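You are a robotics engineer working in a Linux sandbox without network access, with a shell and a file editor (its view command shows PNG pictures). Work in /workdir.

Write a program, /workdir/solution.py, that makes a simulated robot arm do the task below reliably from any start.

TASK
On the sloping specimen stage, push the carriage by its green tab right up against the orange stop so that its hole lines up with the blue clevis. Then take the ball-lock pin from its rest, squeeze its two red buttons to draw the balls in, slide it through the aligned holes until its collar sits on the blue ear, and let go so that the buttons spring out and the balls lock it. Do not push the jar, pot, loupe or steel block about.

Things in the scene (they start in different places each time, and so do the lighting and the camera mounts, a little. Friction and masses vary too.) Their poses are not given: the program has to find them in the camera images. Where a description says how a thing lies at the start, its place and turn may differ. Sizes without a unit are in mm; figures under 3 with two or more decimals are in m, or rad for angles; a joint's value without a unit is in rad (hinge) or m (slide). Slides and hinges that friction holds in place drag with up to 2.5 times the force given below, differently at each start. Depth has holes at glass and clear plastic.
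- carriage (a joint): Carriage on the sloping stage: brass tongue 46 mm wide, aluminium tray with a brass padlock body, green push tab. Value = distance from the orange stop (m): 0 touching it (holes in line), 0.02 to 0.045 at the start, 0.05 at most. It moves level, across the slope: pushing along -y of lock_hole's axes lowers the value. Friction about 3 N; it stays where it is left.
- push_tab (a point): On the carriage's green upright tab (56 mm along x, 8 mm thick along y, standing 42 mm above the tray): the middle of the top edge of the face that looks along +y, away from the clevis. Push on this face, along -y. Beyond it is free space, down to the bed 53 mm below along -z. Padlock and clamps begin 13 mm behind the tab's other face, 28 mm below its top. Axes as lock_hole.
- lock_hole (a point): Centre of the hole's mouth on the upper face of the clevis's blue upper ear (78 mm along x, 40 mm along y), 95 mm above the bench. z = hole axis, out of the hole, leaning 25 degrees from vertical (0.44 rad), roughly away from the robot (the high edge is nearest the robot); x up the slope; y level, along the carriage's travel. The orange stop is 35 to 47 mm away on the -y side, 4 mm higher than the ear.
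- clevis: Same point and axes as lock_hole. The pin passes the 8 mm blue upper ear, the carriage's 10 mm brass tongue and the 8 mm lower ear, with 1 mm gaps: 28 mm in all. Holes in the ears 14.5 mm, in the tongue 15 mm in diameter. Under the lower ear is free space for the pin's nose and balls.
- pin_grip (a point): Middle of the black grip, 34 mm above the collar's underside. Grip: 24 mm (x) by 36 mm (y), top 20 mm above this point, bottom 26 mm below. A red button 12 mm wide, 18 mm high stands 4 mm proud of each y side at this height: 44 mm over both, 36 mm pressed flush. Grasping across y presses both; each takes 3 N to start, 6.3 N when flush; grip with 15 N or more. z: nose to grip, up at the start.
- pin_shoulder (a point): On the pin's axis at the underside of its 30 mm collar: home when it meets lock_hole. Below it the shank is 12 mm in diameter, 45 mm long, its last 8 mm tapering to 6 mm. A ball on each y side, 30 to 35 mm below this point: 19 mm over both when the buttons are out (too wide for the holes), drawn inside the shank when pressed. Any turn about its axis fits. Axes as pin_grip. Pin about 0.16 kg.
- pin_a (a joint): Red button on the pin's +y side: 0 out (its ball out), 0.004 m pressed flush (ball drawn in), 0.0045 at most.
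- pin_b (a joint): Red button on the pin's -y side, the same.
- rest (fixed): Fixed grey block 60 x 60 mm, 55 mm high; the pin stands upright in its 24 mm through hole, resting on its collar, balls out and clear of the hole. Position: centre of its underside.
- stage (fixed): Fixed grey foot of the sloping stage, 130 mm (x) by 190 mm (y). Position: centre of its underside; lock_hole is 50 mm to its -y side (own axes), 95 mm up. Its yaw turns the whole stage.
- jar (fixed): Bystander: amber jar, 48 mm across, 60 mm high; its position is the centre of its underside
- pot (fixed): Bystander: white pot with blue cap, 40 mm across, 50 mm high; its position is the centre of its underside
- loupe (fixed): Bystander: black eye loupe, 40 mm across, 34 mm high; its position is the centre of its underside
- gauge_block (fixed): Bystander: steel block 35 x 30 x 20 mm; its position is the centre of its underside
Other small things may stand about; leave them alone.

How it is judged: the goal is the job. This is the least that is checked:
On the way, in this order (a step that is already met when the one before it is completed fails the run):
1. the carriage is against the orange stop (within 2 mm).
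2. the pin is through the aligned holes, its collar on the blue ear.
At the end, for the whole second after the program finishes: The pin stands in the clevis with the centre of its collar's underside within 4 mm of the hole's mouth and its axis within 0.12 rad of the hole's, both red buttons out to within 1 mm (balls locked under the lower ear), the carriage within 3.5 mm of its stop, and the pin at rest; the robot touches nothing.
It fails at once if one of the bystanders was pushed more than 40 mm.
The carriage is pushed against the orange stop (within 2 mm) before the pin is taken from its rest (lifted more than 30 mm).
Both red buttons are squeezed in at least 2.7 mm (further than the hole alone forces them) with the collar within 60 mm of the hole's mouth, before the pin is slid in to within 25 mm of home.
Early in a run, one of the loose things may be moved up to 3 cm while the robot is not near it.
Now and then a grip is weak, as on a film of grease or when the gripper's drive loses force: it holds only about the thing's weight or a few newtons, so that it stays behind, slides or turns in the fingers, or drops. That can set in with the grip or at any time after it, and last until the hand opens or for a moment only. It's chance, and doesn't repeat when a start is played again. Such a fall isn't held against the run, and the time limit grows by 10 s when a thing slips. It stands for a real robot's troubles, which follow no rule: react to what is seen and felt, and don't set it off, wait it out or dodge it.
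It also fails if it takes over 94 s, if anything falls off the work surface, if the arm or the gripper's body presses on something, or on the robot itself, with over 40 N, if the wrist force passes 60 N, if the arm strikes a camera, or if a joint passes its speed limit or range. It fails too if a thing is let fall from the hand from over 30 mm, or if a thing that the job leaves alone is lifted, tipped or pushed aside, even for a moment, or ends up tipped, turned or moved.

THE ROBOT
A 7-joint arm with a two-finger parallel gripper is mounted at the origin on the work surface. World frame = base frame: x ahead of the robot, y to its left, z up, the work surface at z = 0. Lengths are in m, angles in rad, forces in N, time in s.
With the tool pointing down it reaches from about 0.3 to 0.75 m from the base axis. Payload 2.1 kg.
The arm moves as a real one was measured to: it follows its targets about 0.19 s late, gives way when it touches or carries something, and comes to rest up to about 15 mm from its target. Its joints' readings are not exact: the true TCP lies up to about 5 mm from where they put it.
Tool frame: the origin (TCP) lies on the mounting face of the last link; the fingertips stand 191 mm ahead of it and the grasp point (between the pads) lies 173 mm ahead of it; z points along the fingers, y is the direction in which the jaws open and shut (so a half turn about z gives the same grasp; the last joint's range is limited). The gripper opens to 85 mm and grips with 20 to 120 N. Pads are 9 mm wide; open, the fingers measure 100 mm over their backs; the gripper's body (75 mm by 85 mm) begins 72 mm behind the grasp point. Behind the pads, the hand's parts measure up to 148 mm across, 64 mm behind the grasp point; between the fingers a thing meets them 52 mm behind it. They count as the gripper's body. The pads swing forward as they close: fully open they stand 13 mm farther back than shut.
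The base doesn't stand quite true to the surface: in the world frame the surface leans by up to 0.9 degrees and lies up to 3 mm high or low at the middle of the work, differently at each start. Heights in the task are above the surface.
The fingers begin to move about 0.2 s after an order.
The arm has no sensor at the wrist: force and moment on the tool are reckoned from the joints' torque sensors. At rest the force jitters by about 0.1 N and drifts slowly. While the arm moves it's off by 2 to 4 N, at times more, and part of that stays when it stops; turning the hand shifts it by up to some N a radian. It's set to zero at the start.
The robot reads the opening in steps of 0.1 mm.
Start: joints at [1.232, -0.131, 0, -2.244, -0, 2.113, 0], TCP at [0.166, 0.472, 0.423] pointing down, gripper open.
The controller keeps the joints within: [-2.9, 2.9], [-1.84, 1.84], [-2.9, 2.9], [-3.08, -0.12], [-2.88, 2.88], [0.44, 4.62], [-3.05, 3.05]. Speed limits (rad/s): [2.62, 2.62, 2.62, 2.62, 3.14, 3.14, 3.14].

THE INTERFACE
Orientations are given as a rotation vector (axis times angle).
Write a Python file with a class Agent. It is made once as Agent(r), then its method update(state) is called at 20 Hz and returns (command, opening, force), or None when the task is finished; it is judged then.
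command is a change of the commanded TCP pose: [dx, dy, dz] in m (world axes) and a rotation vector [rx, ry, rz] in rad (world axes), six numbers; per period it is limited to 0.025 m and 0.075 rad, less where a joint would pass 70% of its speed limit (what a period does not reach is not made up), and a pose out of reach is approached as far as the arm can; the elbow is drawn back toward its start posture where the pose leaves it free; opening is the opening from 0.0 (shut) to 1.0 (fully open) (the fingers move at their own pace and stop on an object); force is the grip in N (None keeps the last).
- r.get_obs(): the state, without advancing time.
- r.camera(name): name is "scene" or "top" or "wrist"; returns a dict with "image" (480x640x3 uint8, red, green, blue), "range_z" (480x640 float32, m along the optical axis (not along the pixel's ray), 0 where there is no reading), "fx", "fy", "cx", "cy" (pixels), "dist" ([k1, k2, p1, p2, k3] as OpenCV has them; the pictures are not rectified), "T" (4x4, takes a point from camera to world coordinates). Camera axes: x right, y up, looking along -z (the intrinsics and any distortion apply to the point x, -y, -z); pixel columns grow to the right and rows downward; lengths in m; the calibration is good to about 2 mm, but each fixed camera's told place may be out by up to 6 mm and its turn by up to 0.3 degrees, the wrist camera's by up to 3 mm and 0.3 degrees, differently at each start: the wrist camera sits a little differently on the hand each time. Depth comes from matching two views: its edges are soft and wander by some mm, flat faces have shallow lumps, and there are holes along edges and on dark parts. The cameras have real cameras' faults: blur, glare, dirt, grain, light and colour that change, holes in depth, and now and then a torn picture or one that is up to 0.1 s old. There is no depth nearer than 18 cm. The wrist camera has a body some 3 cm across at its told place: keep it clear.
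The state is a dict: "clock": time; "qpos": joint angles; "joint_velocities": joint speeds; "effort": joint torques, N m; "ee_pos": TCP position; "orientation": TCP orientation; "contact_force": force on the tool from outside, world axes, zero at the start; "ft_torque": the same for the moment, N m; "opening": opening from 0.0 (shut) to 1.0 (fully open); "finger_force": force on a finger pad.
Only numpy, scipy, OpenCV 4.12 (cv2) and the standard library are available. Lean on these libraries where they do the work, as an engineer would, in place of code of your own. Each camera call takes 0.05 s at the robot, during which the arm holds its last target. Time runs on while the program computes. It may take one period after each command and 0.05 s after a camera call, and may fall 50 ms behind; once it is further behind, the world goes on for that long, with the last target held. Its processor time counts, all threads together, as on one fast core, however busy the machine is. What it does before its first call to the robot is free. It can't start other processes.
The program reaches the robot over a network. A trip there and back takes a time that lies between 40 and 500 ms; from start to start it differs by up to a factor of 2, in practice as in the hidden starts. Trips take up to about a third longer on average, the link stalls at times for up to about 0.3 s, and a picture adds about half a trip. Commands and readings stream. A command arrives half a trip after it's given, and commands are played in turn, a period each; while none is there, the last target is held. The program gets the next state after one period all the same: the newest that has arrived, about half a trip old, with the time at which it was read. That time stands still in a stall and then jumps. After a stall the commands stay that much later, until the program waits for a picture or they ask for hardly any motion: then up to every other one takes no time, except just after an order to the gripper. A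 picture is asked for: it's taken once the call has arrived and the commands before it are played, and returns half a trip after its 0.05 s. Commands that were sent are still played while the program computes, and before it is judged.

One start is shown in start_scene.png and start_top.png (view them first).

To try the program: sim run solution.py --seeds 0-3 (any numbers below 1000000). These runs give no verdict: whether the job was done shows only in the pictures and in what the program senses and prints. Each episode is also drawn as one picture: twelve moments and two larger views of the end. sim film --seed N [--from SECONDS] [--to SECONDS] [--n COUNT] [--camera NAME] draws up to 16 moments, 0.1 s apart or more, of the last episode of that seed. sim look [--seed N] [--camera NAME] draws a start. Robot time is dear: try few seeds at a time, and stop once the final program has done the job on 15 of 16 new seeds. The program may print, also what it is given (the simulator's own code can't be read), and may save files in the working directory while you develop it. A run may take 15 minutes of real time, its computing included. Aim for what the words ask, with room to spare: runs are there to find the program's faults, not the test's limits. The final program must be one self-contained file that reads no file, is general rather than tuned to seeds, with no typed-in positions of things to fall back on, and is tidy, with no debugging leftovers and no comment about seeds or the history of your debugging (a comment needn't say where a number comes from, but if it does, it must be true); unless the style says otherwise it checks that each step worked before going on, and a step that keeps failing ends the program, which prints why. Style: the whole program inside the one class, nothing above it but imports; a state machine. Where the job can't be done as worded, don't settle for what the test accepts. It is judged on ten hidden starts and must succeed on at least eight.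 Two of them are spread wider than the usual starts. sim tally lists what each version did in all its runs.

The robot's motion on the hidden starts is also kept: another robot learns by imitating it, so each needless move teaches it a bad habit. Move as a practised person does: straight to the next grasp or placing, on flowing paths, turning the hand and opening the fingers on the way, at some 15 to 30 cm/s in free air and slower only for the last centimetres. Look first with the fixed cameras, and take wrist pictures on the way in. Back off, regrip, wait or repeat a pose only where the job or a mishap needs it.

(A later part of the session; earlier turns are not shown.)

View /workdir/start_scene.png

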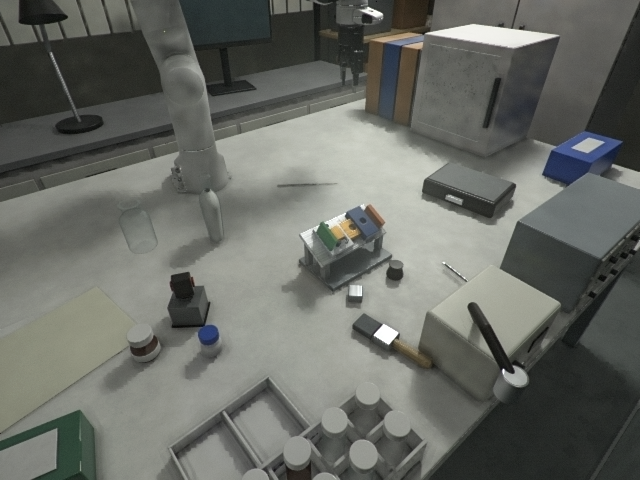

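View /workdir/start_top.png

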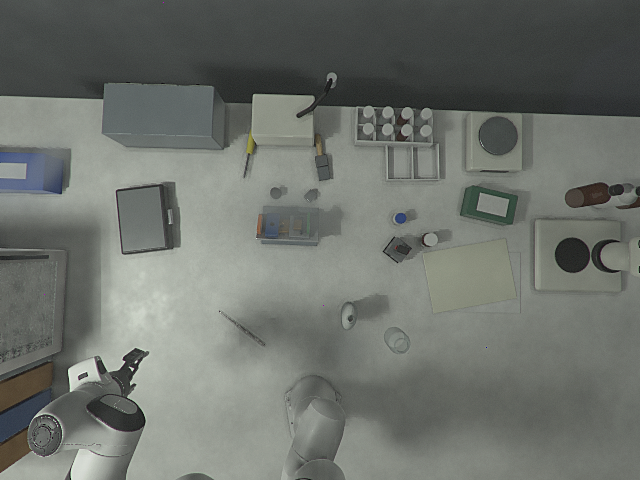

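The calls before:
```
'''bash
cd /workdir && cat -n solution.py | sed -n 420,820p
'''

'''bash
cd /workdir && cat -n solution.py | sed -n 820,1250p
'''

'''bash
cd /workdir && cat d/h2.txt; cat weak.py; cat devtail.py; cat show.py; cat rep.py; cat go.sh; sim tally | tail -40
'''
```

```text
   420	        end = over[:3] @ np.r_[self.point, 1]
   421	        top = self.bench[2, 3] + 0.16
   422	        if np.linalg.norm((end - start)[:2]) > 0.02:
   423	            axis = (self.goal @ self.held)[:3, 2]
   424	            up = axis / axis[2] if axis[2] > 0.7 else np.array([0, 0, 1.0])
   425	            self.move(self.pose(up * max(0.0, top - start[2])) @ self.goal, 0.22)
   426	            yield from self.follow(0.6 if self.lean == self.usual_lean else 0.3)
   427	            self.move(self.pose((0, 0, top - end[2])) @ over, 0.25)
   428	            yield from self.follow(0.55)
   429	        self.move(over, 0.12)
   430	        yield from self.follow()
   431	
   432	    def measure_held(self, pic, below):
   433	        """Updates the pin's pose in the hand. Returns how far its nose has moved, if it is seen."""
   434	        held = None if self.empty() else self.fit_held(pic, below)
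   435	        if held is None:
   436	            return None
   437	        slip = np.linalg.norm(self.nose(held) - self.point)
   438	        self.held, self.point = held, self.nose(held)
   439	        return slip
   440	
   441	    def back_out(self, place):
   442	        self.halt()
   443	        self.move(self.pose(place[:3, 2] * (self.HOVER + self.depth(place))) @ self.hand(), 0.08)
   444	        yield from self.follow()
   445	        yield from self.until(lambda: self.depth(place) < -self.HOVER / 2, 1.0)
   446	
   447	    def let_go(self):
   448	        """Opens the fingers, with the arm's spring unwound so that the hand stays put."""
   449	        press = self.press
   450	        self.halt()
   451	        if np.linalg.norm(self.change(self.hand(), self.goal)[:3]) > 0.007:
   452	            self.move(self.hand(), 0.05)
   453	            yield from self.follow()
   454	        self.opening = 0.066
   455	        for share in (0.8, 0.6, 0.4, 0.2):
   456	            self.press = press * share
   457	            yield
   458	        self.weight, self.press, self.point = 0.0, np.zeros(3), np.zeros(3)
   459	        yield from self.until(lambda: self.gap() > 0.04, 1.0)
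   460	
   461	    def stand_pin_on(self, place):
   462	        """Expects the pin to stand in the rest or the hole, turned as it last was."""
   463	        self.support, self.lean, self.roll = place, self.usual_lean, 0.0
   464	        x = self.pin[:3, 0] @ place[:3, :3]
   465	        pin = place @ self.pose((0, 0, self.COLLAR), (0, 0, np.arctan2(x[1], x[0])))
   466	        self.pin = self.facing_robot(pin)
   467	
   468	    def facing_robot(self, pin):
   469	        """The pin's frame, half turned if need be so that its x points toward the robot."""
   470	        return pin @ self.pose(rotvec=(0, 0, np.pi * (pin[:2, 0] @ pin[:2, 3] > 0)))
   471	
   472	    def choose_grip(self, pin):
   473	        """Picks a side of a fallen pin and a lean of the hand that get at it."""
   474	        self.support = self.bench
   475	        for place in (self.rest, self.hole):
   476	            if self.in_hole(pin, place):
   477	                self.stand_pin_on(place)
   478	                return True
   479	        sides = [pin, pin @ self.pose(rotvec=(0, 0, np.pi))]
   480	        sides.sort(key=lambda side: side[:2, 0] @ side[:2, 3])
   481	        for self.roll, self.lean, self.pin in product((0.0, np.pi / 2), (self.usual_lean, 0.5, 0.8, 1.0, 1.15), sides):
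   482	            grip = self.grip_pose(0.0)
   483	            steep = grip[2, 2] < -0.65 and abs(grip[2, 1]) < 0.5
   484	            if steep and self.can_go(grip, 0.06) and self.can_go(self.grip_pose(0.095), 0.07):
   485	                return True
   486	        return False
   487	
   488	    def hand_on(self, frame, position):
   489	        """The hand at a place in a frame, pointing down its z and leaning toward its x."""
   490	        return frame @ self.pose(position, (0, np.pi + self.lean, 0))
   491	
   492	    def grip_pose(self, back):
   493	        """The hand around the pin's grip, or drawn back from there."""
   494	        if self.support is not self.bench:
   495	            return self.hand_on(self.pin, (0, 0, back))
   496	        side = self.pin @ self.pose(rotvec=(0, 0, self.roll))
   497	        raised = (0.005 * side[2, 0], 0, 0)  # keeps the fingertips off the bench
   498	        return self.hand_on(side, raised) @ self.pose((0, 0, -back))
   499	
   500	    def pin_over(self, frame, height):
   501	        """The hand that holds the pin on a frame's z axis, its nose at a height."""
   502	        return frame @ self.pose((0, 0, height + self.NOSE)) @ np.linalg.inv(self.held)
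   503	
   504	    def nose(self, pin):
   505	        return pin[:3] @ (0, 0, -self.NOSE, 1)
   506	
   507	    def depth(self, place=None):
   508	        return -self.local(self.hole if place is None else place, self.work_point())[2]
   509	
   510	    def in_hole(self, pin, place, radius=0.012):
   511	        nose = self.local(place, self.nose(pin))
   512	        return nose[2] < -0.015 and np.linalg.norm(nose[:2]) < radius and pin[:3, 2] @ place[:3, 2] > 0.96
   513	
   514	    def gap(self):
   515	        return self.obs["opening"] * self.STROKE
   516	
   517	    def squeezed(self):
   518	        return 0.032 < self.gap() < 0.0378
   519	
   520	    def firm(self):
   521	        return self.obs["finger_force"] > 0.6 * self.GRIP_FORCE
   522	
   523	    def empty(self):
   524	        return self.gap() < 0.018
   525	
   526	    # ---------------------------------------------------------------- geometry
   527	
   528	    @staticmethod
   529	    def pose(position=(0, 0, 0), rotvec=(0, 0, 0)):
   530	        result = np.eye(4)
   531	        result[:3, :3] = cv2.Rodrigues(np.array(rotvec, float))[0]
   532	        result[:3, 3] = position
   533	        return result
   534	
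   535	    @staticmethod
   536	    def local(frame, points):
   537	        return (points - frame[:3, 3]) @ frame[:3, :3]
   538	
   539	    @staticmethod
   540	    def world(frame, points):
   541	        return points @ frame[:3, :3].T + frame[:3, 3]
   542	
   543	    @staticmethod
   544	    def change(a, b):
   545	        """Shift and turn, in world axes, from pose a to pose b."""
   546	        return np.r_[b[:3, 3] - a[:3, 3], Rotation.from_matrix(b[:3, :3] @ a[:3, :3].T).as_rotvec()]
   547	
   548	    def changed(self, a, change):
   549	        result = self.pose(rotvec=change[3:]) @ a
   550	        result[:3, 3] = a[:3, 3] + change[:3]
   551	        return result
   552	
   553	    def upright(self, position, heading):
   554	        """A frame standing on the bench, its x pointing against the heading."""
   555	        return self.bench @ self.pose(position, (0, 0, heading + np.pi))
   556	
   557	    def kinematics(self, joints):
   558	        """The TCP's pose and Jacobian."""
   559	        frame, axes, origins = np.eye(4), [], []
   560	        for (a, d, twist), angle in zip(self.LINKS, joints):
   561	            frame = frame @ self.pose((a, 0, 0), (twist * np.pi / 2, 0, 0)) @ self.pose((0, 0, d), (0, 0, angle))
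   562	            axes.append(frame[:3, 2])
   563	            origins.append(frame[:3, 3])
   564	        frame = frame @ self.pose((0, 0, self.FLANGE))
   565	        return frame, np.hstack([np.cross(axes, frame[:3, 3] - origins), axes]).T
   566	
   567	    def elbow_drift(self, joints, jac, inverse):
   568	        """Joint speeds with which the controller draws the elbow back."""
   569	        return (np.eye(7) - inverse @ jac) @ (self.ELBOW_RATE * (self.START - joints))
   570	
   571	    # ------------------------------------------------------------------ motion
   572	
   573	    def hand(self):
   574	        return self.pose(self.obs["ee_pos"], self.obs["orientation"]) @ self.pose((0, 0, self.GRASP))
   575	
   576	    def work_point(self):
   577	        return self.world(self.hand(), self.point)
   578	
   579	    def velocity(self):
   580	        twist = self.kinematics(self.obs["qpos"])[1] @ self.obs["joint_velocities"]
   581	        return twist[:3] + np.cross(twist[3:], self.work_point() - self.obs["ee_pos"])
   582	
   583	    def route(self, goal):
   584	        """The change to a goal, turning whichever way keeps the joints in range, or None."""
   585	        short = self.change(self.goal, goal)
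   586	        angle = np.linalg.norm(short[3:])
   587	        ways = [short]
   588	        if angle > 2.0:
   589	            ways.append(np.r_[short[:3], short[3:] * (1 - 2 * np.pi / angle)])
   590	        for change in ways:
   591	            joints = np.array(self.obs["qpos"])
   592	            for share in np.r_[np.linspace(0, 1, 20), 1, 1]:
   593	                flange, jac = self.kinematics(joints)
   594	                inverse = np.linalg.pinv(jac)
   595	                wanted = self.changed(self.goal, change * share) @ self.pose((0, 0, -self.GRASP))
   596	                joints += inverse @ self.change(flange, wanted) + 0.2 * self.elbow_drift(joints, jac, inverse)
   597	                if (joints < self.LOWER + 0.08).any() or (joints > self.UPPER - 0.08).any():
   598	                    break
   599	            else:
   600	                return change
   601	        return None
   602	
   603	    def can_go(self, goal, gap):
   604	        """Whether the arm reaches a pose in which the hand and its camera stand clear."""
   605	        fingers = product((-0.005, 0.005), (-gap / 2 - 0.004, gap / 2 + 0.004), (0.005, -0.015, -0.035))
   606	        knuckles = product((-0.018, 0.018), np.linspace(-0.07, 0.07, 7), (-0.064, -0.09))
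   607	        body = product((-0.038, 0, 0.038), (-0.042, 0, 0.042), (-0.075, -0.12, -0.17, -0.22))
   608	        camera = self.mount[:3, 3] + np.array(list(product((-0.02, 0.02), repeat=3)))
   609	        points = self.local(self.bench, self.world(goal, np.vstack([*fingers, *knuckles, *body, camera])))
   610	        return (points[:, 2] > self.heights[self.cells(points)]).all() and self.route(goal) is not None
   611	
   612	    def move(self, goal, speed):
   613	        """Starts a straight move; moves that overlap in time add up to a flowing path."""
   614	        change = self.change(self.goal, goal)
   615	        if np.linalg.norm(change) < 1e-6:
   616	            return
   617	        if np.linalg.norm(change[3:]) > 2.0 and (way := self.route(goal)) is not None:
   618	            change = way
   619	        duration = max(np.linalg.norm(change[:3]) / speed, np.linalg.norm(change[3:]) / 0.9, 0.1) + self.RAMP
   620	        self.moves.append((self.tick, duration / self.DT, change))
   621	        self.goal = goal
   622	
   623	    def astray(self):
   624	        errors = np.array([self.change(self.hand(), ref) for ref in list(self.trail)[::4]])
   625	        return (np.linalg.norm(errors.reshape(-1, 2, 3), axis=2).min(0) > (0.15, 0.6)).any()
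   626	
   627	    def halt(self):
   628	        self.moves.clear()
   629	        self.base = self.goal = self.trail[-1]
   630	        self.press, self.correct = np.zeros(3), np.eye(6)
   631	
   632	    def until(self, condition, seconds):
   633	        for _ in range(round(seconds / self.DT)):
   634	            if condition():
   635	                return
   636	            yield
   637	
   638	    def follow(self, early=0.0):
   639	        """Runs until the planned moves have at most `early` seconds left."""
   640	        while any(start + length - self.tick > early / self.DT for start, length, _ in self.moves):
   641	            yield
   642	
   643	    def arrive(self, speed):
   644	        """Runs until the planned moves are over and the hand is slow enough for a picture."""
   645	        yield from self.follow()
   646	        yield from self.until(lambda: np.linalg.norm(self.velocity()) < speed, 1.0)
   647	
   648	    def reference(self):
   649	        """The planned pose of the hand for the next period."""
   650	        self.tick += 1
   651	        while self.moves and self.tick >= sum(self.moves[0][:2]):
   652	            self.base = self.changed(self.base, self.moves.pop(0)[2])
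   653	        result = self.base
   654	        ramp = self.RAMP / self.DT
   655	        for start, length, change in self.moves:
   656	            t = self.tick - start - np.array([0, length - ramp])
   657	            part = np.clip(t / ramp, 0, 1)
   658	            run = ramp * (part ** 3 - part ** 4 / 2) + np.maximum(t - ramp, 0)
   659	            result = self.changed(result, change * (run[0] - run[1]) / (length - ramp))
   660	        return result
   661	
   662	    def servo(self):
   663	        """The command that keeps the soft, sticky, late arm on the planned path."""
   664	        kp, ki, unstick, pull, creep, smooth, lead = self.GAINS
   665	        ref = self.reference()
   666	        velocity = self.change(self.trail[-1], ref) / self.DT
   667	        velocity[:3] -= np.cross(velocity[3:], ref[:3, 2] * self.GRASP)
   668	        self.trail.append(ref)
   669	        here = self.work_point()
   670	        lever = here - self.obs["ee_pos"]
   671	
   672	        if self.obs["clock"] > self.clock:
   673	            # Readings are late by an unknown time: compare with the nearest recent plan.
   674	            self.clock = self.obs["clock"]
   675	            path = np.array(self.trail)[:, :3] @ np.r_[self.point, 1]
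   676	            i = np.argmin(np.linalg.norm(path[:8] - here, axis=1))
   677	            error = np.r_[path[i] - here, self.change(self.hand(), self.trail[i])[3:]]
   678	            speed = np.linalg.norm(np.diff(path[4:], axis=0), axis=1).max() / self.DT
   679	            slow = 1 / (1 + (speed / 0.09) ** 4)
   680	            bound = np.repeat((0.01, 0.04), 3)
   681	            self.error = slow * self.correct @ np.clip(error, -bound, bound)
   682	            self.error[:3] -= np.cross(self.error[3:], lever)
   683	            self.integral += self.DT * (ki * self.error - (1 - slow) * self.integral)
   684	            self.integral = np.clip(self.integral, -2 * bound, 2 * bound)
   685	
   686	        joints = self.obs["qpos"]
   687	        jac = self.kinematics(joints)[1]
   688	        inverse = np.linalg.pinv(jac)
   689	        comply = jac @ np.linalg.inv(self.JOINT_K + jac.T @ self.TOOL_K @ jac)
   690	        rates = inverse @ velocity + self.elbow_drift(joints, jac, inverse)
   691	        force = self.press + (0, 0, self.weight)
   692	        torque = (unstick * self.FRICTION * np.tanh((rates + pull * inverse @ self.error) / creep)
   693	                  + jac.T @ np.r_[force + (0, 0, self.SAG_FORCE), np.cross(lever, force)])
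   694	        self.offset += smooth * (comply @ torque + kp * self.error - self.offset)
   695	        drag = lead * comply @ (self.JOINT_B + jac.T @ self.TOOL_B @ jac) @ rates
   696	        wanted = self.changed(ref @ self.pose((0, 0, -self.GRASP)), self.offset + self.integral + drag)
   697	
   698	        command = self.change(self.target, wanted)
   699	        command /= max(1, np.linalg.norm(command[:3]) / 0.024, np.linalg.norm(command[3:]) / 0.072,
   700	                       np.abs(inverse @ command).max() / 0.08)
   701	        self.target = self.changed(self.target, command)
   702	        return command
   703	
   704	    # ----------------------------------------------------------------- cameras
   705	
   706	    def picture(self, name):
   707	        """A picture, with its camera's matrix K and pose `view` in OpenCV's axes."""
   708	        pic = dict(self.robot.camera(name), name=name)
   709	        pic["K"] = np.array([[pic["fx"], 0, pic["cx"]], [0, pic["fy"], pic["cy"]], [0, 0, 1]])
   710	        pic["dist"] = np.array(pic["dist"], float)
   711	        pic["view"] = pic["T"] @ np.diag([1., -1, -1, 1])
   712	        self.obs = self.robot.get_obs()
   713	        self.trail.extend([self.trail[-1]] * 4)  # the target was held meanwhile
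   714	        return pic
   715	
   716	    def cloud(self, pic, step, depth=None):
   717	        """World points of every step-th pixel that has a depth."""
   718	        key = pic["name"], step
   719	        if key not in self.rays:
   720	            pixels = np.mgrid[0:640:step, 0:480:step].T.reshape(-1, 1, 2).astype(np.float32)
   721	            self.rays[key] = cv2.convertPointsToHomogeneous(cv2.undistortPoints(pixels, pic["K"], pic["dist"]))[:, 0]
   722	        depth = (pic["range_z"] if depth is None else depth)[::step, ::step].ravel()
   723	        return self.world(pic["view"], (self.rays[key] * depth[:, None])[depth > 0])
   724	
   725	    def project(self, pic, frame, points):
   726	        points = self.local(pic["view"], self.world(frame, np.asarray(points, float)))
   727	        return cv2.projectPoints(points, np.zeros(3), np.zeros(3), pic["K"], pic["dist"])[0][:, 0]
   728	
   729	    @staticmethod
   730	    def sample(image, pixels, method=cv2.INTER_LINEAR):
   731	        return cv2.remap(image, pixels.astype(np.float32), None, method, borderMode=cv2.BORDER_REPLICATE)
   732	
   733	    @staticmethod
   734	    def shades(pic):
   735	        """Denoised log colours, in which contrast does not depend on the exposure."""
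   736	        if "shades" not in pic:
   737	            image = cv2.medianBlur(pic["image"], 3).astype(np.float32)
   738	            pic["shades"] = cv2.GaussianBlur(np.log(image + 12), (0, 0), 0.8)
   739	        return pic["shades"]
   740	
   741	    # ------------------------------------------------- the bench as a whole
   742	
   743	    @staticmethod
   744	    def in_reach(points):
   745	        radius = np.hypot(points[:, 0], points[:, 1])
   746	        return (radius > 0.2) & (radius < 0.82) & (points[:, 0] > 0.1)
   747	
   748	    def fit_bench(self, cloud):
   749	        points = cloud[self.in_reach(cloud)][::7]
   750	        design = np.c_[points[:, :2], np.ones(len(points))]
   751	        plane = np.zeros(3)
   752	        for band in (0.025, 0.01, 0.005):
   753	            near = np.abs(points[:, 2] - design @ plane) < band
   754	            plane = np.linalg.lstsq(design[near], points[near, 2], rcond=None)[0]
   755	        return self.pose((0, 0, plane[2]), (plane[1], -plane[0], 0))
   756	
   757	    @staticmethod
   758	    def cells(points):
   759	        """Indices in a map of the bench with 4 mm cells."""
   760	        return tuple(np.clip(points[:, :2] / 0.004 + 225, 0, 449).astype(int).T)
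   761	
   762	    def blobs(self, points):
   763	        grid = np.zeros((450, 450), np.uint8)
   764	        grid[self.cells(points)] = 1
   765	        labels = cv2.connectedComponents(cv2.dilate(grid, np.ones((2, 2))))[1][self.cells(points)]
   766	        return [points[labels == k] for k in np.flatnonzero(np.bincount(labels) >= 20)]
   767	
   768	    def height_map(self, pic, points):
   769	        """Heights of what is to stand on the bench, other than the pin. Glass, which has
   770	        no depth, is taken to be tall."""
   771	        glass = cv2.morphologyEx((pic["range_z"] == 0).astype(np.uint8), cv2.MORPH_OPEN, np.ones((9, 9)))
   772	        tab = product(np.linspace(-0.028, 0.028, 15), self.TAB_Y + np.array([-0.01, 0]), [self.TAB_Z + 0.005])
   773	        things = [points[(points[:, 2] > 0.012) & (points[:, 2] < 0.3)],
   774	                  self.local(self.bench, self.world(self.hole, np.array(list(tab))))]
   775	        for height in (0.06, 0.12, 0.18):
   776	            things.append(self.local(self.bench, self.cloud(pic, 1, glass * (pic["view"][2, 3] - height))))
   777	        things = np.vstack(things)
   778	        rest = self.local(self.bench, self.rest[:3, 3])
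   779	        on_rest = np.linalg.norm((things - rest)[:, :2], axis=1) < 0.04
   780	        things[on_rest, 2] = np.minimum(things[on_rest, 2], rest[2] + 0.003)
   781	        heights = np.zeros((450, 450), np.float32)
   782	        np.maximum.at(heights, self.cells(things), things[:, 2])
   783	        return cv2.dilate(heights, np.ones((5, 5)))
   784	
   785	    def find_new_things(self, near):
   786	        """Places where the fixed cameras see something dark that was not there at the start."""
   787	        found = []
   788	        for name in ("top", "scene"):
   789	            pic = self.picture(name)
   790	            brightness = pic["image"].max(2)
   791	            dark = pic["range_z"] * (brightness < 0.6 * np.median(brightness[160:320, 200:440]))
   792	            points = self.local(self.fit_bench(self.cloud(pic, 1)), self.cloud(pic, 1, dark))
   793	            points = points[self.in_reach(points) & (points[:, 2] < 0.16)]
   794	            found.append(points[points[:, 2] > self.heights[self.cells(points)] + 0.01])
   795	        blobs = self.blobs(np.vstack(found))
   796	        blobs.sort(key=lambda blob: np.linalg.norm((blob.mean(0) - near)[:2]) - min(len(blob), 200) / 400)
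   797	        return [blob.mean(0) for blob in blobs]
   798	
   799	    def find_stage(self, points):
   800	        """The hole's rough pose, from the size and slope of the stage's top."""
   801	        best, hole = 0.07, None
   802	        for blob in self.blobs(points[points[:, 2] > 0.06]):
   803	            if len(blob) < 400:
   804	                continue
   805	            middle = blob[:, :2].mean(0)
   806	            down = np.linalg.eigh(np.cov(blob[:, :2].T))[1][:, 0]
   807	            slope = np.polyfit((blob[:, :2] - middle) @ down, blob[:, 2], 1)[0]
   808	            down *= -np.sign(slope)
   809	            frame = self.upright((*middle, 0), np.arctan2(down[1], down[0]))
   810	            low, high = np.percentile(self.local(frame, self.world(self.bench, blob)), (2, 98), axis=0)
   811	            size, centre = high - low, (high + low) / 2
   812	            misfit = np.abs(np.r_[size[:2], high[2], abs(slope) / 10] - (0.08, 0.185, 0.118, 0.035)).sum()
   813	            if misfit < best:
   814	                best = misfit
   815	                hole = frame @ self.pose((centre[0] - 0.008, centre[1] - 0.047, 0.095), (0, -self.SLOPE, 0))
   816	        return hole
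   817	
   818	    def find_standing_pin(self, points):
   819	        """The pin's rough pose, from the steps down from its top to the rest and the bench."""
   820	        best, pin = 0.035, None
```

```text
   820	        best, pin = 0.035, None
   821	        for blob in self.blobs(points[points[:, 2] > 0.085]):
   822	            if len(blob) > 400:
   823	                continue
   824	            middle = blob[:, :2].mean(0)
   825	            radius = np.linalg.norm(points[:, :2] - middle, axis=1)
   826	            rings = [points[(radius > a) & (radius < b), 2] for a, b in ((0, .012), (.022, .029), (.045, .06))]
   827	            if min(map(len, rings)) == 0:
   828	                continue
   829	            misfit = np.abs([np.median(ring) for ring in rings] - np.array([0.109, 0.055, 0])).sum()
   830	            if misfit < best:
   831	                across = np.linalg.eigh(np.cov(blob[:, :2].T))[1][:, 0]
   832	                best = misfit
   833	                pin = self.facing_robot(self.upright((*middle, 0.089), np.arctan2(across[1], across[0])))
   834	        return pin
   835	
   836	    # ----------------------------------------------- edges in wrist pictures
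   837	
   838	    @staticmethod
   839	    def line(a, b, count):
   840	        """Rows of (point, direction) along a straight edge."""
   841	        a, b = np.array(a, float), np.array(b, float)
   842	        points = a + np.linspace(0.12, 0.88, count)[:, None] * (b - a)
   843	        return np.c_[points, np.tile((b - a) / np.linalg.norm(b - a), (count, 1))]
   844	
   845	    @staticmethod
   846	    def arc(radius, z, angles):
   847	        c, s = np.cos(angles), np.sin(angles)
   848	        return np.c_[radius * c, radius * s, np.full_like(c, z), -s, c, 0 * c]
   849	
   850	    def rectangle(self, x, y0, y1, z, spacing):
   851	        corners = np.array([(-x, y0, z), (x, y0, z), (x, y1, z), (-x, y1, z)])
   852	        return np.vstack([self.line(a, b, max(2, int(np.linalg.norm(b - a) / spacing)))
   853	                          for a, b in zip(corners, np.roll(corners, 1, 0))])
   854	
   855	    def fit_edges(self, pic, frame, edges, spans):
   856	        """Moves a frame within +-spans (x, y, z, rx, ry, rz) so that its edges meet the
   857	        picture's, by a coarse-to-fine grid search. Returns it and the mean edge strength."""
   858	        axes = np.diag(spans)[np.flatnonzero(spans)]
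   859	        side = (41, 31, 17)[len(axes) - 1]
   860	        grid = np.stack(np.meshgrid(*[np.linspace(-1, 1, side)] * len(axes)), -1).reshape(-1, len(axes))
   861	        for scale in (1, 3 / side, 1 / side):
   862	            pixels = self.project(pic, frame, edges[:, :3])
   863	            along = self.project(pic, frame, edges[:, :3] + 1e-4 * edges[:, 3:]) - pixels
   864	            along /= np.linalg.norm(along, axis=1, keepdims=True)
   865	            across = along[:, ::-1] * (1, -1)
   866	            nudged = [self.project(pic, frame @ self.pose(a[:3], a[3:]), edges[:, :3]) for a in axes / 100]
   867	            shifts = ((nudged - pixels) * across).sum(2) * 100 * scale
   868	
   869	            # Edge strength across each edge point, in quarter pixels.
   870	            reach = int(np.abs(shifts).sum(0).max()) + 8
   871	            lines = pixels[:, None] + np.arange(-reach, reach + 0.1, 0.25)[:, None] * across[:, None]
   872	            profile = sum(self.sample(self.shades(pic), lines + k * along[:, None]) for k in (-2, 0, 2)) / 3
   873	            slope = np.linalg.norm(np.gradient(profile, 0.25, axis=1), axis=2)
   874	            blur = max(2.0, np.abs(shifts).max() * 4 / side)
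   875	            strength = cv2.GaussianBlur(slope / (slope + 0.15), (2 * int(2 * blur) + 1, 1), blur)
   876	
   877	            columns = (4 * (grid @ shifts + reach) + 0.5).astype(np.int32)
   878	            scores = strength[np.arange(len(edges)), columns].mean(1)
   879	            best = grid[scores.argmax()] @ axes * scale
   880	            frame = frame @ self.pose(best[:3], best[3:])
   881	        return frame, scores.max()
   882	
   883	    # -------------------------------------------------- the stage close up
   884	
   885	    def find_ear(self, pic):
   886	        """The rough hole moved to the middle of the blue ear."""
   887	        points = self.local(self.hole, self.cloud(pic, 2))
   888	        shades = self.shades(pic)[::2, ::2]
   889	        blueness = shades[..., 2] - shades[..., 0]
   890	        near = (np.abs(points) < (0.06, 0.06, 0.02)).all(1)
   891	        if near.sum() < 300:
   892	            return None
   893	        values = blueness[pic["range_z"][::2, ::2] > 0][near]
   894	        ear = points[near][values > 0.4 * np.percentile(values, 90) + 0.6 * np.median(blueness)]
   895	        if len(ear) < 200:
   896	            return None
   897	        return self.hole @ self.pose((*np.percentile(ear[:, :2], (3, 97), axis=0).mean(0), 0))
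   898	
   899	    def fit_hole(self, pic, hole, span):
   900	        """The hole's pose: height from the ear's depth, the rest from its outline and rim."""
   901	        if hole is None:
   902	            return None
   903	        cloud = self.cloud(pic, 2)
   904	        edges = np.vstack([self.rectangle(0.039, -0.02, 0.02, 0, 0.004),
   905	                           self.arc(0.00725, 0, np.linspace(0, 2 * np.pi, 24, endpoint=False))])
   906	        for shift in (span, 0.0015):
   907	            points = self.local(hole, cloud)
   908	            face = points[(np.abs(points) < (0.03, 0.012, 0.018)).all(1)]
   909	            if len(face) < 30:
   910	                return None
   911	            hole = hole @ self.pose((0, 0, np.median(face[:, 2])))
   912	            hole, score = self.fit_edges(pic, hole, edges, (shift, shift, 0, 0, 0, 12 * shift))
   913	            y = hole[:3, 1] @ self.bench[:3, :3]
   914	            hole = (self.upright(self.local(self.bench, hole[:3, 3]), np.arctan2(y[0], -y[1]))
   915	                    @ self.pose(rotvec=(0, -self.SLOPE, 0)))
   916	        return hole if score > 0.25 else None
   917	
   918	    def fit_rest(self, pic, rest):
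   919	        """The mouth of the rest's hole, or the guess if its rim does not show."""
   920	        points = self.local(rest, self.cloud(pic, 2))
   921	        top = points[(np.abs(points) < (0.022, 0.022, 0.008)).all(1)]
   922	        if len(top) < 30:
   923	            return rest
   924	        rim = self.arc(0.012, 0, np.linspace(0, 2 * np.pi, 32, endpoint=False))
   925	        found, score = self.fit_edges(pic, rest @ self.pose((0, 0, np.median(top[:, 2]))), rim, (0.009, 0.009, 0, 0, 0, 0))
   926	        return found if score > 0.3 else rest
   927	
   928	    def find_tab(self, pic, hole):
   929	        """The carriage's distance from its stop, wherever it stands."""
   930	        if hole is None:
   931	            return None
   932	        points = self.local(hole, self.cloud(pic, 2))
   933	        top = points[(np.abs(points - (0, self.TAB_Y + 0.02, self.TAB_Z)) < (0.03, 0.04, 0.005)).all(1)]
   934	        if len(top) < 15:
   935	            return None
   936	        return self.fit_tab(pic, hole, np.median(top[:, 1]) + 0.004 - self.TAB_Y)
   937	
   938	    def fit_tab(self, pic, hole, travel):
   939	        """The carriage's distance from its stop, if that is within 5 mm of a guess."""
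   940	        if hole is None:
   941	            return None
   942	        edges = self.rectangle(0.028, self.TAB_Y - 0.008, self.TAB_Y, self.TAB_Z, 0.003)
   943	        frame, score = self.fit_edges(pic, hole @ self.pose((0, travel, 0)), edges, (0, 0.005, 0, 0, 0, 0))
   944	        return self.local(hole, frame[:3, 3])[1] if score > 0.22 else None
   945	
   946	    # ---------------------------------------------------- the pin close up
   947	
   948	    @staticmethod
   949	    def pin_distance(points):
   950	        """Signed distance from the pin's surface, for points in its frame."""
   951	        def solid(*sides):
   952	            sides = np.array(sides)
   953	            return np.sqrt((np.maximum(sides, 0) ** 2).sum(0)) + np.minimum(sides.max(0), 0)
   954	
   955	        x, y, z = np.abs(points[..., 0]), np.abs(points[..., 1]), points[..., 2]
   956	        radial = np.sqrt(x * x + y * y)
   957	        grip = solid(x - 0.010, y - 0.016, np.abs(z + 0.003) - 0.021) - 0.002
   958	        buttons = solid(x - 0.006, y - 0.022, np.abs(z) - 0.009)
   959	        collar = solid(radial - 0.015, np.abs(z + 0.030) - 0.004)
   960	        shank = solid(radial - np.clip(0.006 + (z + 0.071) * 0.375, 0.003, 0.006), np.abs(z + 0.0565) - 0.0225)
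   961	        return np.minimum.reduce([grip, buttons, collar, shank])
   962	
   963	    def pin_cloud(self, pic):
   964	        """World points without the rest, and without those that trail off the edges of things."""
   965	        depth = cv2.medianBlur(pic["range_z"], 3)
   966	        cloud = self.cloud(pic, 2, depth * (cv2.morphologyEx(depth, cv2.MORPH_GRADIENT, np.ones((3, 3))) < 0.007))
   967	        x, y, z = self.local(self.rest, cloud).T
   968	        return cloud[(np.hypot(x, y) > 0.047) | (z > 0.006)]
   969	
   970	    def fit_pin(self, points, guess):
   971	        """The pin's pose near a guess that fits world points best."""
   972	        points = points[::len(points) // 400 + 1]
   973	
   974	        def placed(v):
   975	            return guess @ self.pose(v[:3], v[3:] * 30)
   976	
   977	        fit = least_squares(lambda v: self.pin_distance(self.local(placed(v), points)), np.zeros(6),
   978	                            loss="cauchy", f_scale=0.0015, x_scale=0.005, max_nfev=25, ftol=1e-3, gtol=None)
   979	        return placed(fit.x)
   980	
   981	    def share_on_pin(self, pin, points):
   982	        return (np.abs(self.pin_distance(self.local(pin, points))) < 0.002).mean()
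   983	
   984	    def fit_standing_pin(self, pic):
   985	        """The pose of a pin that is about where it is expected, on its support."""
   986	        cloud = self.pin_cloud(pic)
   987	        cloud = cloud[self.local(self.support, cloud)[:, 2] > (0.004 if self.support is self.bench else 0.012)]
   988	        if self.support is self.bench:
   989	            points = cloud[self.pin_distance(self.local(self.pin, cloud)) < 0.012]
   990	            if len(points) < 80:
   991	                return None
   992	            pin = self.fit_pin(points, self.pin)
   993	            return pin if self.share_on_pin(pin, points) > 0.5 else None
   994	
   995	        points = self.local(self.pin, cloud)
   996	        points = points[(np.hypot(points[:, 0], points[:, 1]) < 0.04) & (points[:, 2] < 0.06)]
   997	        if len(points) < 80:
   998	            return None
   999	        top = points[points[:, 2] > np.percentile(points[:, 2], 85) - 0.003]
  1000	        top = max(self.blobs(top), key=len, default=top)
  1001	        middle, size, angle = cv2.minAreaRect(top[:, :2].astype(np.float32))
  1002	        turn = (np.radians(angle + 90 * (size[0] > size[1])) + np.pi / 2) % np.pi - np.pi / 2
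  1003	        pin = self.pin @ self.pose((*middle, np.median(top[:, 2]) - 0.02), (0, 0, turn))
  1004	        points = self.world(self.pin, points)
  1005	        pin = self.fit_pin(points, pin)
  1006	        if self.share_on_pin(pin, points) < 0.6 or not self.in_hole(pin, self.support, 0.035):
  1007	            return None
  1008	        tilt = np.cross(pin[:3, 2], self.support[:3, 2])
  1009	        return self.changed(pin, np.r_[0, 0, 0, tilt]) if np.linalg.norm(tilt) < 0.1 else pin
  1010	
  1011	    def fit_fallen_pin(self, pic, spot):
  1012	        """The pose of a pin that lies or leans, turned any way, near a spot on the bench."""
  1013	        cloud = self.pin_cloud(pic)
  1014	        levels = self.local(self.bench, cloud)[:, 2]
  1015	        if (np.abs(levels) < 0.015).any():  # the bench's height as this camera has it
  1016	            self.bench = self.bench @ self.pose((0, 0, np.median(levels[np.abs(levels) < 0.015])))
  1017	        points = self.local(self.bench, cloud)
  1018	        points = points[(np.linalg.norm((points - spot)[:, :2], axis=1) < 0.1) & (points[:, 2] > 0.004)]
  1019	        new = points[points[:, 2] > self.heights[self.cells(points)] + 0.005]
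  1020	        blobs = [blob for blob in self.blobs(new) if len(blob) > 100]
  1021	        for blob in sorted(blobs, key=lambda blob: np.linalg.norm((blob.mean(0) - spot)[:2]))[:2]:
  1022	            top = blob[blob[:, 2] >= np.median(blob[:, 2])].mean(0)
  1023	            blob = self.world(self.bench, blob[np.linalg.norm(blob - top, axis=1) < 0.085])
  1024	            ways = [(np.pi / 2, top[2] - 0.014)]  # tilt and height: lying, leaning, on its head
  1025	            if top[2] > 0.045:
  1026	                ways += [(0.6, top[2] - 0.014), (np.pi, 0.02)]
  1027	            pins = [self.fit_pin(blob, self.upright((*top[:2], height), heading)
  1028	                                 @ self.pose(rotvec=(0, tilt, 0)) @ self.pose(rotvec=(0, 0, roll)))
  1029	                    for heading, (tilt, height), roll in product(np.arange(8) * np.pi / 4, ways, (0, np.pi / 2))]
  1030	            scores = [self.share_on_pin(pin, blob) - 2 * self.share_unseen(pic, pin) for pin in pins]
  1031	            pin = pins[np.argmax(scores)]
  1032	            if max(scores) > 0.4 and self.has_pin_colours(pic, pin):
  1033	                return pin
  1034	        return None
  1035	
  1036	    def share_unseen(self, pic, pin):
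  1037	        """The share of a pin's inside that lies where the camera sees empty space, or is buried."""
  1038	        grip = list(product((-0.009, 0.009), (-0.015, 0, 0.015), (-0.023, -0.003, 0.017)))
  1039	        shank = list(product([0], [0], np.linspace(-0.075, -0.03, 12)))
  1040	        inside = np.array(grip + shank)
  1041	        depth = self.sample(pic["range_z"], self.project(pic, pin, inside)[None], cv2.INTER_NEAREST)[0]
  1042	        cover = self.local(pic["view"], self.world(pin, inside))[:, 2] - depth
  1043	        buried = self.local(self.bench, self.world(pin, inside))[:, 2] < -0.004
  1044	        return (((depth > 0) & (cover < -0.002)) | buried).mean()
  1045	
  1046	    def redness(self, pic, pin, points):
  1047	        """How red the picture is at points of the pin; orange and brass do not count."""
  1048	        grey = np.median(self.shades(pic)[::8, ::8], axis=(0, 1))
  1049	        red, green, blue = (self.sample(self.shades(pic), self.project(pic, pin, points)[None])[0] - grey).T
  1050	        return red - green - np.maximum(green - blue, 0)
  1051	
  1052	    def has_pin_colours(self, pic, pin):
  1053	        buttons = list(product((-0.004, 0, 0.004), (-0.022, -0.02, 0.02, 0.022), (-0.006, 0, 0.006)))
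  1054	        grip = list(product((-0.008, 0.008), (-0.012, 0, 0.012), (-0.02, 0.015)))
  1055	        dark = self.sample(self.shades(pic), self.project(pic, pin, grip)[None]).max(2) < np.median(self.shades(pic))
  1056	        red = np.percentile(self.redness(pic, pin, buttons), 85) > 0.12
  1057	        return red and dark.mean() > 0.6
  1058	
  1059	    def fit_held(self, pic, below, fine=True):
  1060	        """The pin's pose in the hand, or None if nothing like it is there.
  1061	
  1062	        Along a fan of rays between the fingers, the pin must lie where depth shows it, fill
  1063	        the part that is too near to have depth, and stay out of the space seen to be empty.
  1064	        The outline of shank and collar in the colour picture then places the nose finely.
  1065	        """
  1066	        hand = pic["view"] @ np.linalg.inv(self.mount)
  1067	        eye = self.mount[:3, 3]
  1068	        angle, y = np.meshgrid(np.radians(np.arange(0, 36.5, 0.5)), (-0.003, 0, 0.003))
  1069	        rays = np.c_[0.22 * np.sin(angle.ravel()), y.ravel() + self.held[1, 3] - eye[1], 0.22 * np.cos(angle.ravel())]
  1070	        rays /= (rays @ self.mount[:3, 2])[:, None]
  1071	        pixels = self.project(pic, hand, eye + rays)[None]
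  1072	        depth = self.sample(cv2.medianBlur(pic["range_z"], 5), pixels, cv2.INTER_NEAREST)[0]
  1073	        # Where what lies below is itself too near to have depth, no reading tells nothing.
  1074	        telling = (depth > 0) | (self.local(below, self.world(hand, eye + 0.19 * rays))[:, 2] > 0)
  1075	        rays, depth = rays[telling], depth[telling]
  1076	        near = depth == 0
  1077	        if near.mean() < 0.15:
  1078	            return None
  1079	        ends = eye + rays * depth[:, None]
  1080	        on_pin = (~near & (self.local(below, self.world(hand, ends))[:, 2] > 0.012)
  1081	                  & (np.linalg.norm(ends, axis=1) < 0.11))
  1082	        limit = np.where(near, 0.182, np.minimum(depth - 0.008, 0.27))
  1083	        along = eye + rays[:, None] * np.linspace(0.1, limit, 32).T[..., None]
  1084	
  1085	        def placed(v):
  1086	            return self.pose(self.held[:3, 3] + (v[0], 0, v[1]), (0, v[2] * 30, 0)) @ self.pose(rotvec=turn)
  1087	
  1088	        def misfit(v):
  1089	            pin = placed(v)
  1090	            passing = self.pin_distance(self.local(pin, along)).min(1)
  1091	            return np.r_[np.where(near, np.maximum(passing, 0), np.minimum(passing, 0)),
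  1092	                         self.pin_distance(self.local(pin, ends[on_pin])) / 2, v * 0.05]
  1093	
  1094	        def solve(start):
  1095	            return least_squares(misfit, start, loss="cauchy", f_scale=0.0015, x_scale=0.005,
  1096	                                 max_nfev=12, ftol=1e-2, gtol=None)
  1097	
  1098	        turn = Rotation.from_matrix(self.held[:3, :3]).as_rotvec()
  1099	        fit = solve(np.zeros(3))
  1100	        held = self.held
  1101	        if np.linalg.norm(self.nose(placed(fit.x)) - self.nose(held)) > 0.005 or (np.abs(fit.fun) > 0.003).mean() > 0.06:
  1102	            starts = product((0,), (-0.015, 0, 0.02), (-0.015, 0, 0.015))
  1103	            fit = min([fit, *(solve(np.array(start, float)) for start in starts)], key=lambda f: f.cost)
  1104	            if (np.abs(fit.fun) > 0.003).mean() > 0.2:
  1105	                return None
  1106	            if np.linalg.norm(self.nose(placed(fit.x)) - self.nose(held)) > 0.005:
  1107	                held = placed(fit.x)
  1108	        if not fine:
  1109	            return held
  1110	        pin = hand @ held
  1111	        edges = self.pin_outline(self.local(held, eye))
  1112	        pin, score = self.fit_edges(pic, pin, edges, (0.004, 0.005, 0, 0, 0, 0))
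  1113	        return np.linalg.inv(hand) @ pin if score > 0.15 else held
  1114	
  1115	    def pin_outline(self, eye):
  1116	        """Edges of the collar and shank that a camera at `eye` sees beyond the grip."""
  1117	        bearing = np.arctan2(eye[1], eye[0])
  1118	        side, up = np.array([-np.sin(bearing), np.cos(bearing), 0]), np.array([0, 0, 1.0])
  1119	        parts = [self.arc(0.003, -self.NOSE, bearing + np.linspace(-1, 1, 5))]
  1120	        for s in (-1, 1):
  1121	            parts += [self.arc(0.015, -self.COLLAR, bearing + s * np.linspace(0.45, 1.1, 7)),
  1122	                      self.line(s * 0.006 * side - 0.058 * up, s * 0.006 * side - 0.071 * up, 6),
  1123	                      self.line(s * 0.006 * side - 0.071 * up, s * 0.003 * side - self.NOSE * up, 4)]
  1124	        edges = np.vstack(parts)
  1125	        sight = edges[:, None, :3] + np.linspace(0.04, 0.5, 24)[:, None] * (eye - edges[:, None, :3])
  1126	        seen = self.pin_distance(sight).min(1) > -0.0005
  1127	        return edges[seen] if seen.sum() > 10 else edges
  1128	
  1129	    def locked(self, pic, pin):
  1130	        """Whether the collar is on the ear and both red buttons stand out of the grip."""
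  1131	        points = self.local(self.hole, self.cloud(pic, 2))
  1132	        ear = points[(np.abs(points - (0.027, 0, 0)) < (0.008, 0.014, 0.008)).all(1), 2]
  1133	        collar = self.local(self.hole, pin[:3] @ (0, 0, -self.COLLAR, 1))
  1134	        if abs(collar[2] - (np.median(ear) if len(ear) else 0)) > 0.003 or pin[:3, 2] @ self.hole[:3, 2] < 0.987:
  1135	            return False
  1136	        y, x = np.meshgrid(np.linspace(-0.027, 0.027, 109), np.linspace(-0.003, 0.005, 6))
  1137	        redness = self.redness(pic, pin, np.c_[x.ravel(), y.ravel(), np.full(x.size, 0.008)]).reshape(x.shape).mean(0)
  1138	        redness -= np.median(redness[34:75])
  1139	        tips = [y[0, half][redness[half] > max(0.06, redness[half].max() / 2)] for half in (slice(30), slice(79, None))]
  1140	        return all(map(len, tips)) and tips[1].max() - tips[0].min() > 0.0415
```

```text
seed 12: ran (25.47 s, 0.41 s of it while the program computed)
  peaks (forces smoothed over 0.04 s; joint_speed as a share of its limit): {'wrist_N': 9.98, 'joint_speed': 0.37}
  printed:
    log h2_7907
    0.42 view_stage
    4.40 push
    7.36 view_pin
    9.79 grasp
    11.49 carry
    13.79 align
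    14.45 insert
    Recovering: the pin did not go into the hole.
    18.71 align
    19.52 insert
    22.20 release
    Done: the pin is home and its buttons are out.
    24.06 None
seed 12 drawn, picture: /workdir/pics/film_39_12.png
1 run
def hook(s, c):
    f = s.__dict__.setdefault('F', dict(n=0, done=False))
    if s.state.__name__ == 'carry' or f['n']: f['n'] += 1
    if f['n'] and s.opening > 0: f['done'] = True
    return (c[0], c[1], 25) if f['n'] and not f['done'] else c


import pickle, os, sys
np.set_printoptions(precision=4, suppress=True, linewidth=150)
Base = Agent
class Agent(Base):
    def __init__(s, r):
        super().__init__(r); s.LOG = []; s.PICS = []; s.last = None; s.TAG = '%s_%d' % (TAG, os.getpid()); print('log', s.TAG)
    def picture(s, name):
        p = super().picture(name)
        s.PICS.append((s.state.__name__, p, s.obs, {k: np.copy(v) for k, v in vars(s).items() if k in ('hole', 'pin', 'held', 'bench', 'rest', 'travel', 'support', 'mount', 'lean', 'point') and v is not None}))
        return p
    def fit_edges(s, pic, frame, edges, spans):
        f, sc = super().fit_edges(pic, frame, edges, spans); pic.setdefault('fits', []).append((f, edges, sc)); return f, sc
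    def update(s, st):
        try:
            c = super().update(st)
        except Exception:
            import traceback; print(traceback.format_exc()); c = None
        n = s.state.__name__ if s.state else None
        if n != s.last: print('%.2f' % s.obs['clock'], n); s.last = n
        if c is not None:
            c = hook(s, c)
            s.LOG.append(dict(st=s.obs, ref=s.trail[-1], target=s.target, point=s.point, state=n, press=s.press.copy(), op=c[1], hole=getattr(s, 'hole', None), wp=s.work_point()))
        if c is None or len(s.LOG) % 100 == 0:
            with open('/workdir/d/%s.pk' % s.TAG, 'wb') as f:
                pickle.dump((s.LOG, [(a, {k: v for k, v in p.items() if k != 'shades'}, o, d) for a, p, o, d in s.PICS]), f)
        return c
def hook(s, c): return c
import sys
from u import *
from solution import Agent
def overlay(p,g=.7):
    im=cv2.resize((255*(p['image'][...,::-1]/255)**g).astype(np.uint8),None,fx=1.5,fy=1.5,interpolation=cv2.INTER_CUBIC);a=Agent(None)
    done={}
    for fr,e,sc in p.get('fits',[]):done[len(e)]=(fr,e)
    for fr,e in done.values():
        for uv in a.project(p,fr,e[:,:3]):
            if abs(uv).max()<2000:cv2.circle(im,tuple(((uv*1.5+.25)*16).astype(int)),14,(0,255,255),-1,cv2.LINE_AA,4)
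    return im
if __name__=='__main__':
    log,pics=pickle.load(open(glob.glob('d/%s*.pk'%sys.argv[1])[int(sys.argv[2]) if len(sys.argv)>2 else 0],'rb'))
    ims=[]
    for n,p,o,d in pics[1:]:
        im=overlay(p)[100:,100:900].copy();cv2.putText(im,'%s %.1f'%(n,o['clock']),(5,25),0,.8,(0,0,255),2);ims.append(im)
    ims+=[0*ims[0]]*(-len(ims)%3)
    im=np.vstack([np.hstack(ims[i:i+3]) for i in range(0,len(ims),3)]);f=min(1,1800/len(im));cv2.imwrite('a.png',cv2.resize(im,None,fx=f,fy=f,interpolation=cv2.INTER_AREA))
    log=[l for l in log if l['hole'] is not None];t=np.array([l['st']['clock'] for l in log]);H=log[-1]['hole']
    wp=np.array([l['wp'] for l in log]);ref=np.array([l['ref'][:3]@np.r_[l['point'],1] for l in log]);F=np.array([l['st']['contact_force'] for l in log])@H[:3,:3]
    L=(wp-H[:3,3])@H[:3,:3]*1e3;Lr=(ref-H[:3,3])@H[:3,:3]*1e3
    g=np.array([l['st']['ee_pos']+Ro.from_rotvec(l['st']['orientation']).apply([0,0,.173]) for l in log])
    sp=np.array([np.linalg.norm((fk(l['st']['qpos'])[2]@l['st']['joint_velocities'])[:3]) for l in log])
    plot([('lateral',t,np.clip(L[:,:2].T,-8,8)),('y',t,np.clip([L[:,1],Lr[:,1]],80,160)),('z',t,np.clip([L[:,2],Lr[:,2]],-60,130)),('F',t,F.T),('speed',t,[sp]),('open,ff',t,[[l['st']['opening']*85 for l in log],[l['st']['finger_force'] for l in log]]),('height',t,[g[:,2]])],'b.png')
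import sys
from show import *
ims=[]
for f in sorted(glob.glob('d/%s*.pk'%sys.argv[1])):
    log,pics=pickle.load(open(f,'rb'));H=log[-1]['hole'];a=Agent(None)
    L=np.array([(l['wp']-H[:3,3])@H[:3,:3]*1e3 for l in log if l['state']=='insert']+[[0,0,0]])
    n,p,o,d=pics[-1];out=''
    if n=='release':
        p=dict(p);a.bench=d['bench'];a.rest=d['rest'];h=a.fit_hole(p,d['hole'],.004)
        if h is None:h=d['hole']
        P=a.local(h,a.pin_cloud(p));P=P[(P[:,2]>.012)&(P[:,2]<.07)&(np.hypot(P[:,0],P[:,1])<.035)]
        q=a.fit_pin(a.world(h,P),d['pin'])
        if q is not None: out='collar %s tilt %s'%((a.local(h,q[:3]@[0,0,-.034,1])*1e3).round(1),(q[:3,2]@h[:3,:3])[:2].round(3))
    im=overlay(p)[200:520,250:650].copy();cv2.putText(im,f[2:-3],(5,25),0,.8,(0,0,255),2);ims.append(im)
    print(f,*[L[np.argmax(L[:,2]<z)][:2].round(1) for z in (10,2,-40)],out)
ims+=[0*ims[0]]*(-len(ims)%4)
cv2.imwrite('a.png',np.vstack([np.hstack(ims[i:i+4]) for i in range(0,len(ims),4)]))
#!/bin/bash
# go.sh tag seeds [extra file]
(cat solution.py devtail.py; echo "TAG='$1'"; [ -n "$3" ] && cat $3) > dev.py
sim run dev.py --seeds $2 2>&1 | tee d/$1.txt
versions 1-4: 20 runs
version 5, dev.py: 6 runs, on seeds 0-1,5-7,10; peak wrist force 14 N, highest fall 0 mm, largest shift of a thing to be left alone 0 mm
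version 6, dev.py: 3 runs, on seeds 0,6-7; peak wrist force 14 N, highest fall 0 mm, largest shift of a thing to be left alone 0 mm
version 7, dev.py: 1 runs, on seeds 7; peak wrist force 12 N, highest fall 1 mm, largest shift of a thing to be left alone 0 mm
version 8, dev.py: 1 runs, on seeds 1; peak wrist force 12 N, highest fall 6 mm, largest shift of a thing to be left alone 0 mm
version 9, dev.py: 2 runs, on seeds 2-3; peak wrist force 46 N, highest fall 126 mm, largest shift of a thing to be left alone 0 mm
version 10, dev.py: 1 runs, on seeds 1; peak wrist force 12 N, highest fall 0 mm, largest shift of a thing to be left alone 0 mm
version 11, dev.py: 3 runs, on seeds 2,4,8; peak wrist force 14 N, highest fall 131 mm, largest shift of a thing to be left alone 0 mm
version 12, dev.py: 1 runs, on seeds 4; peak wrist force 14 N, highest fall 138 mm, largest shift of a thing to be left alone 0 mm
version 13, dev.py: 1 runs, on seeds 12; peak wrist force 10 N, highest fall 0 mm, largest shift of a thing to be left alone 0 mm
version 14, dev.py: 1 runs, on seeds 13; peak wrist force 11 N, highest fall 0 mm, largest shift of a thing to be left alone 0 mm
version 15, dev.py: 1 runs, on seeds 14; peak wrist force 11 N, highest fall 0 mm, largest shift of a thing to be left alone 0 mm
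version 16, dev.py: 1 runs, on seeds 15; peak wrist force 13 N, highest fall 1 mm, largest shift of a thing to be left alone 0 mm
The program as it stands hasn't run.
```

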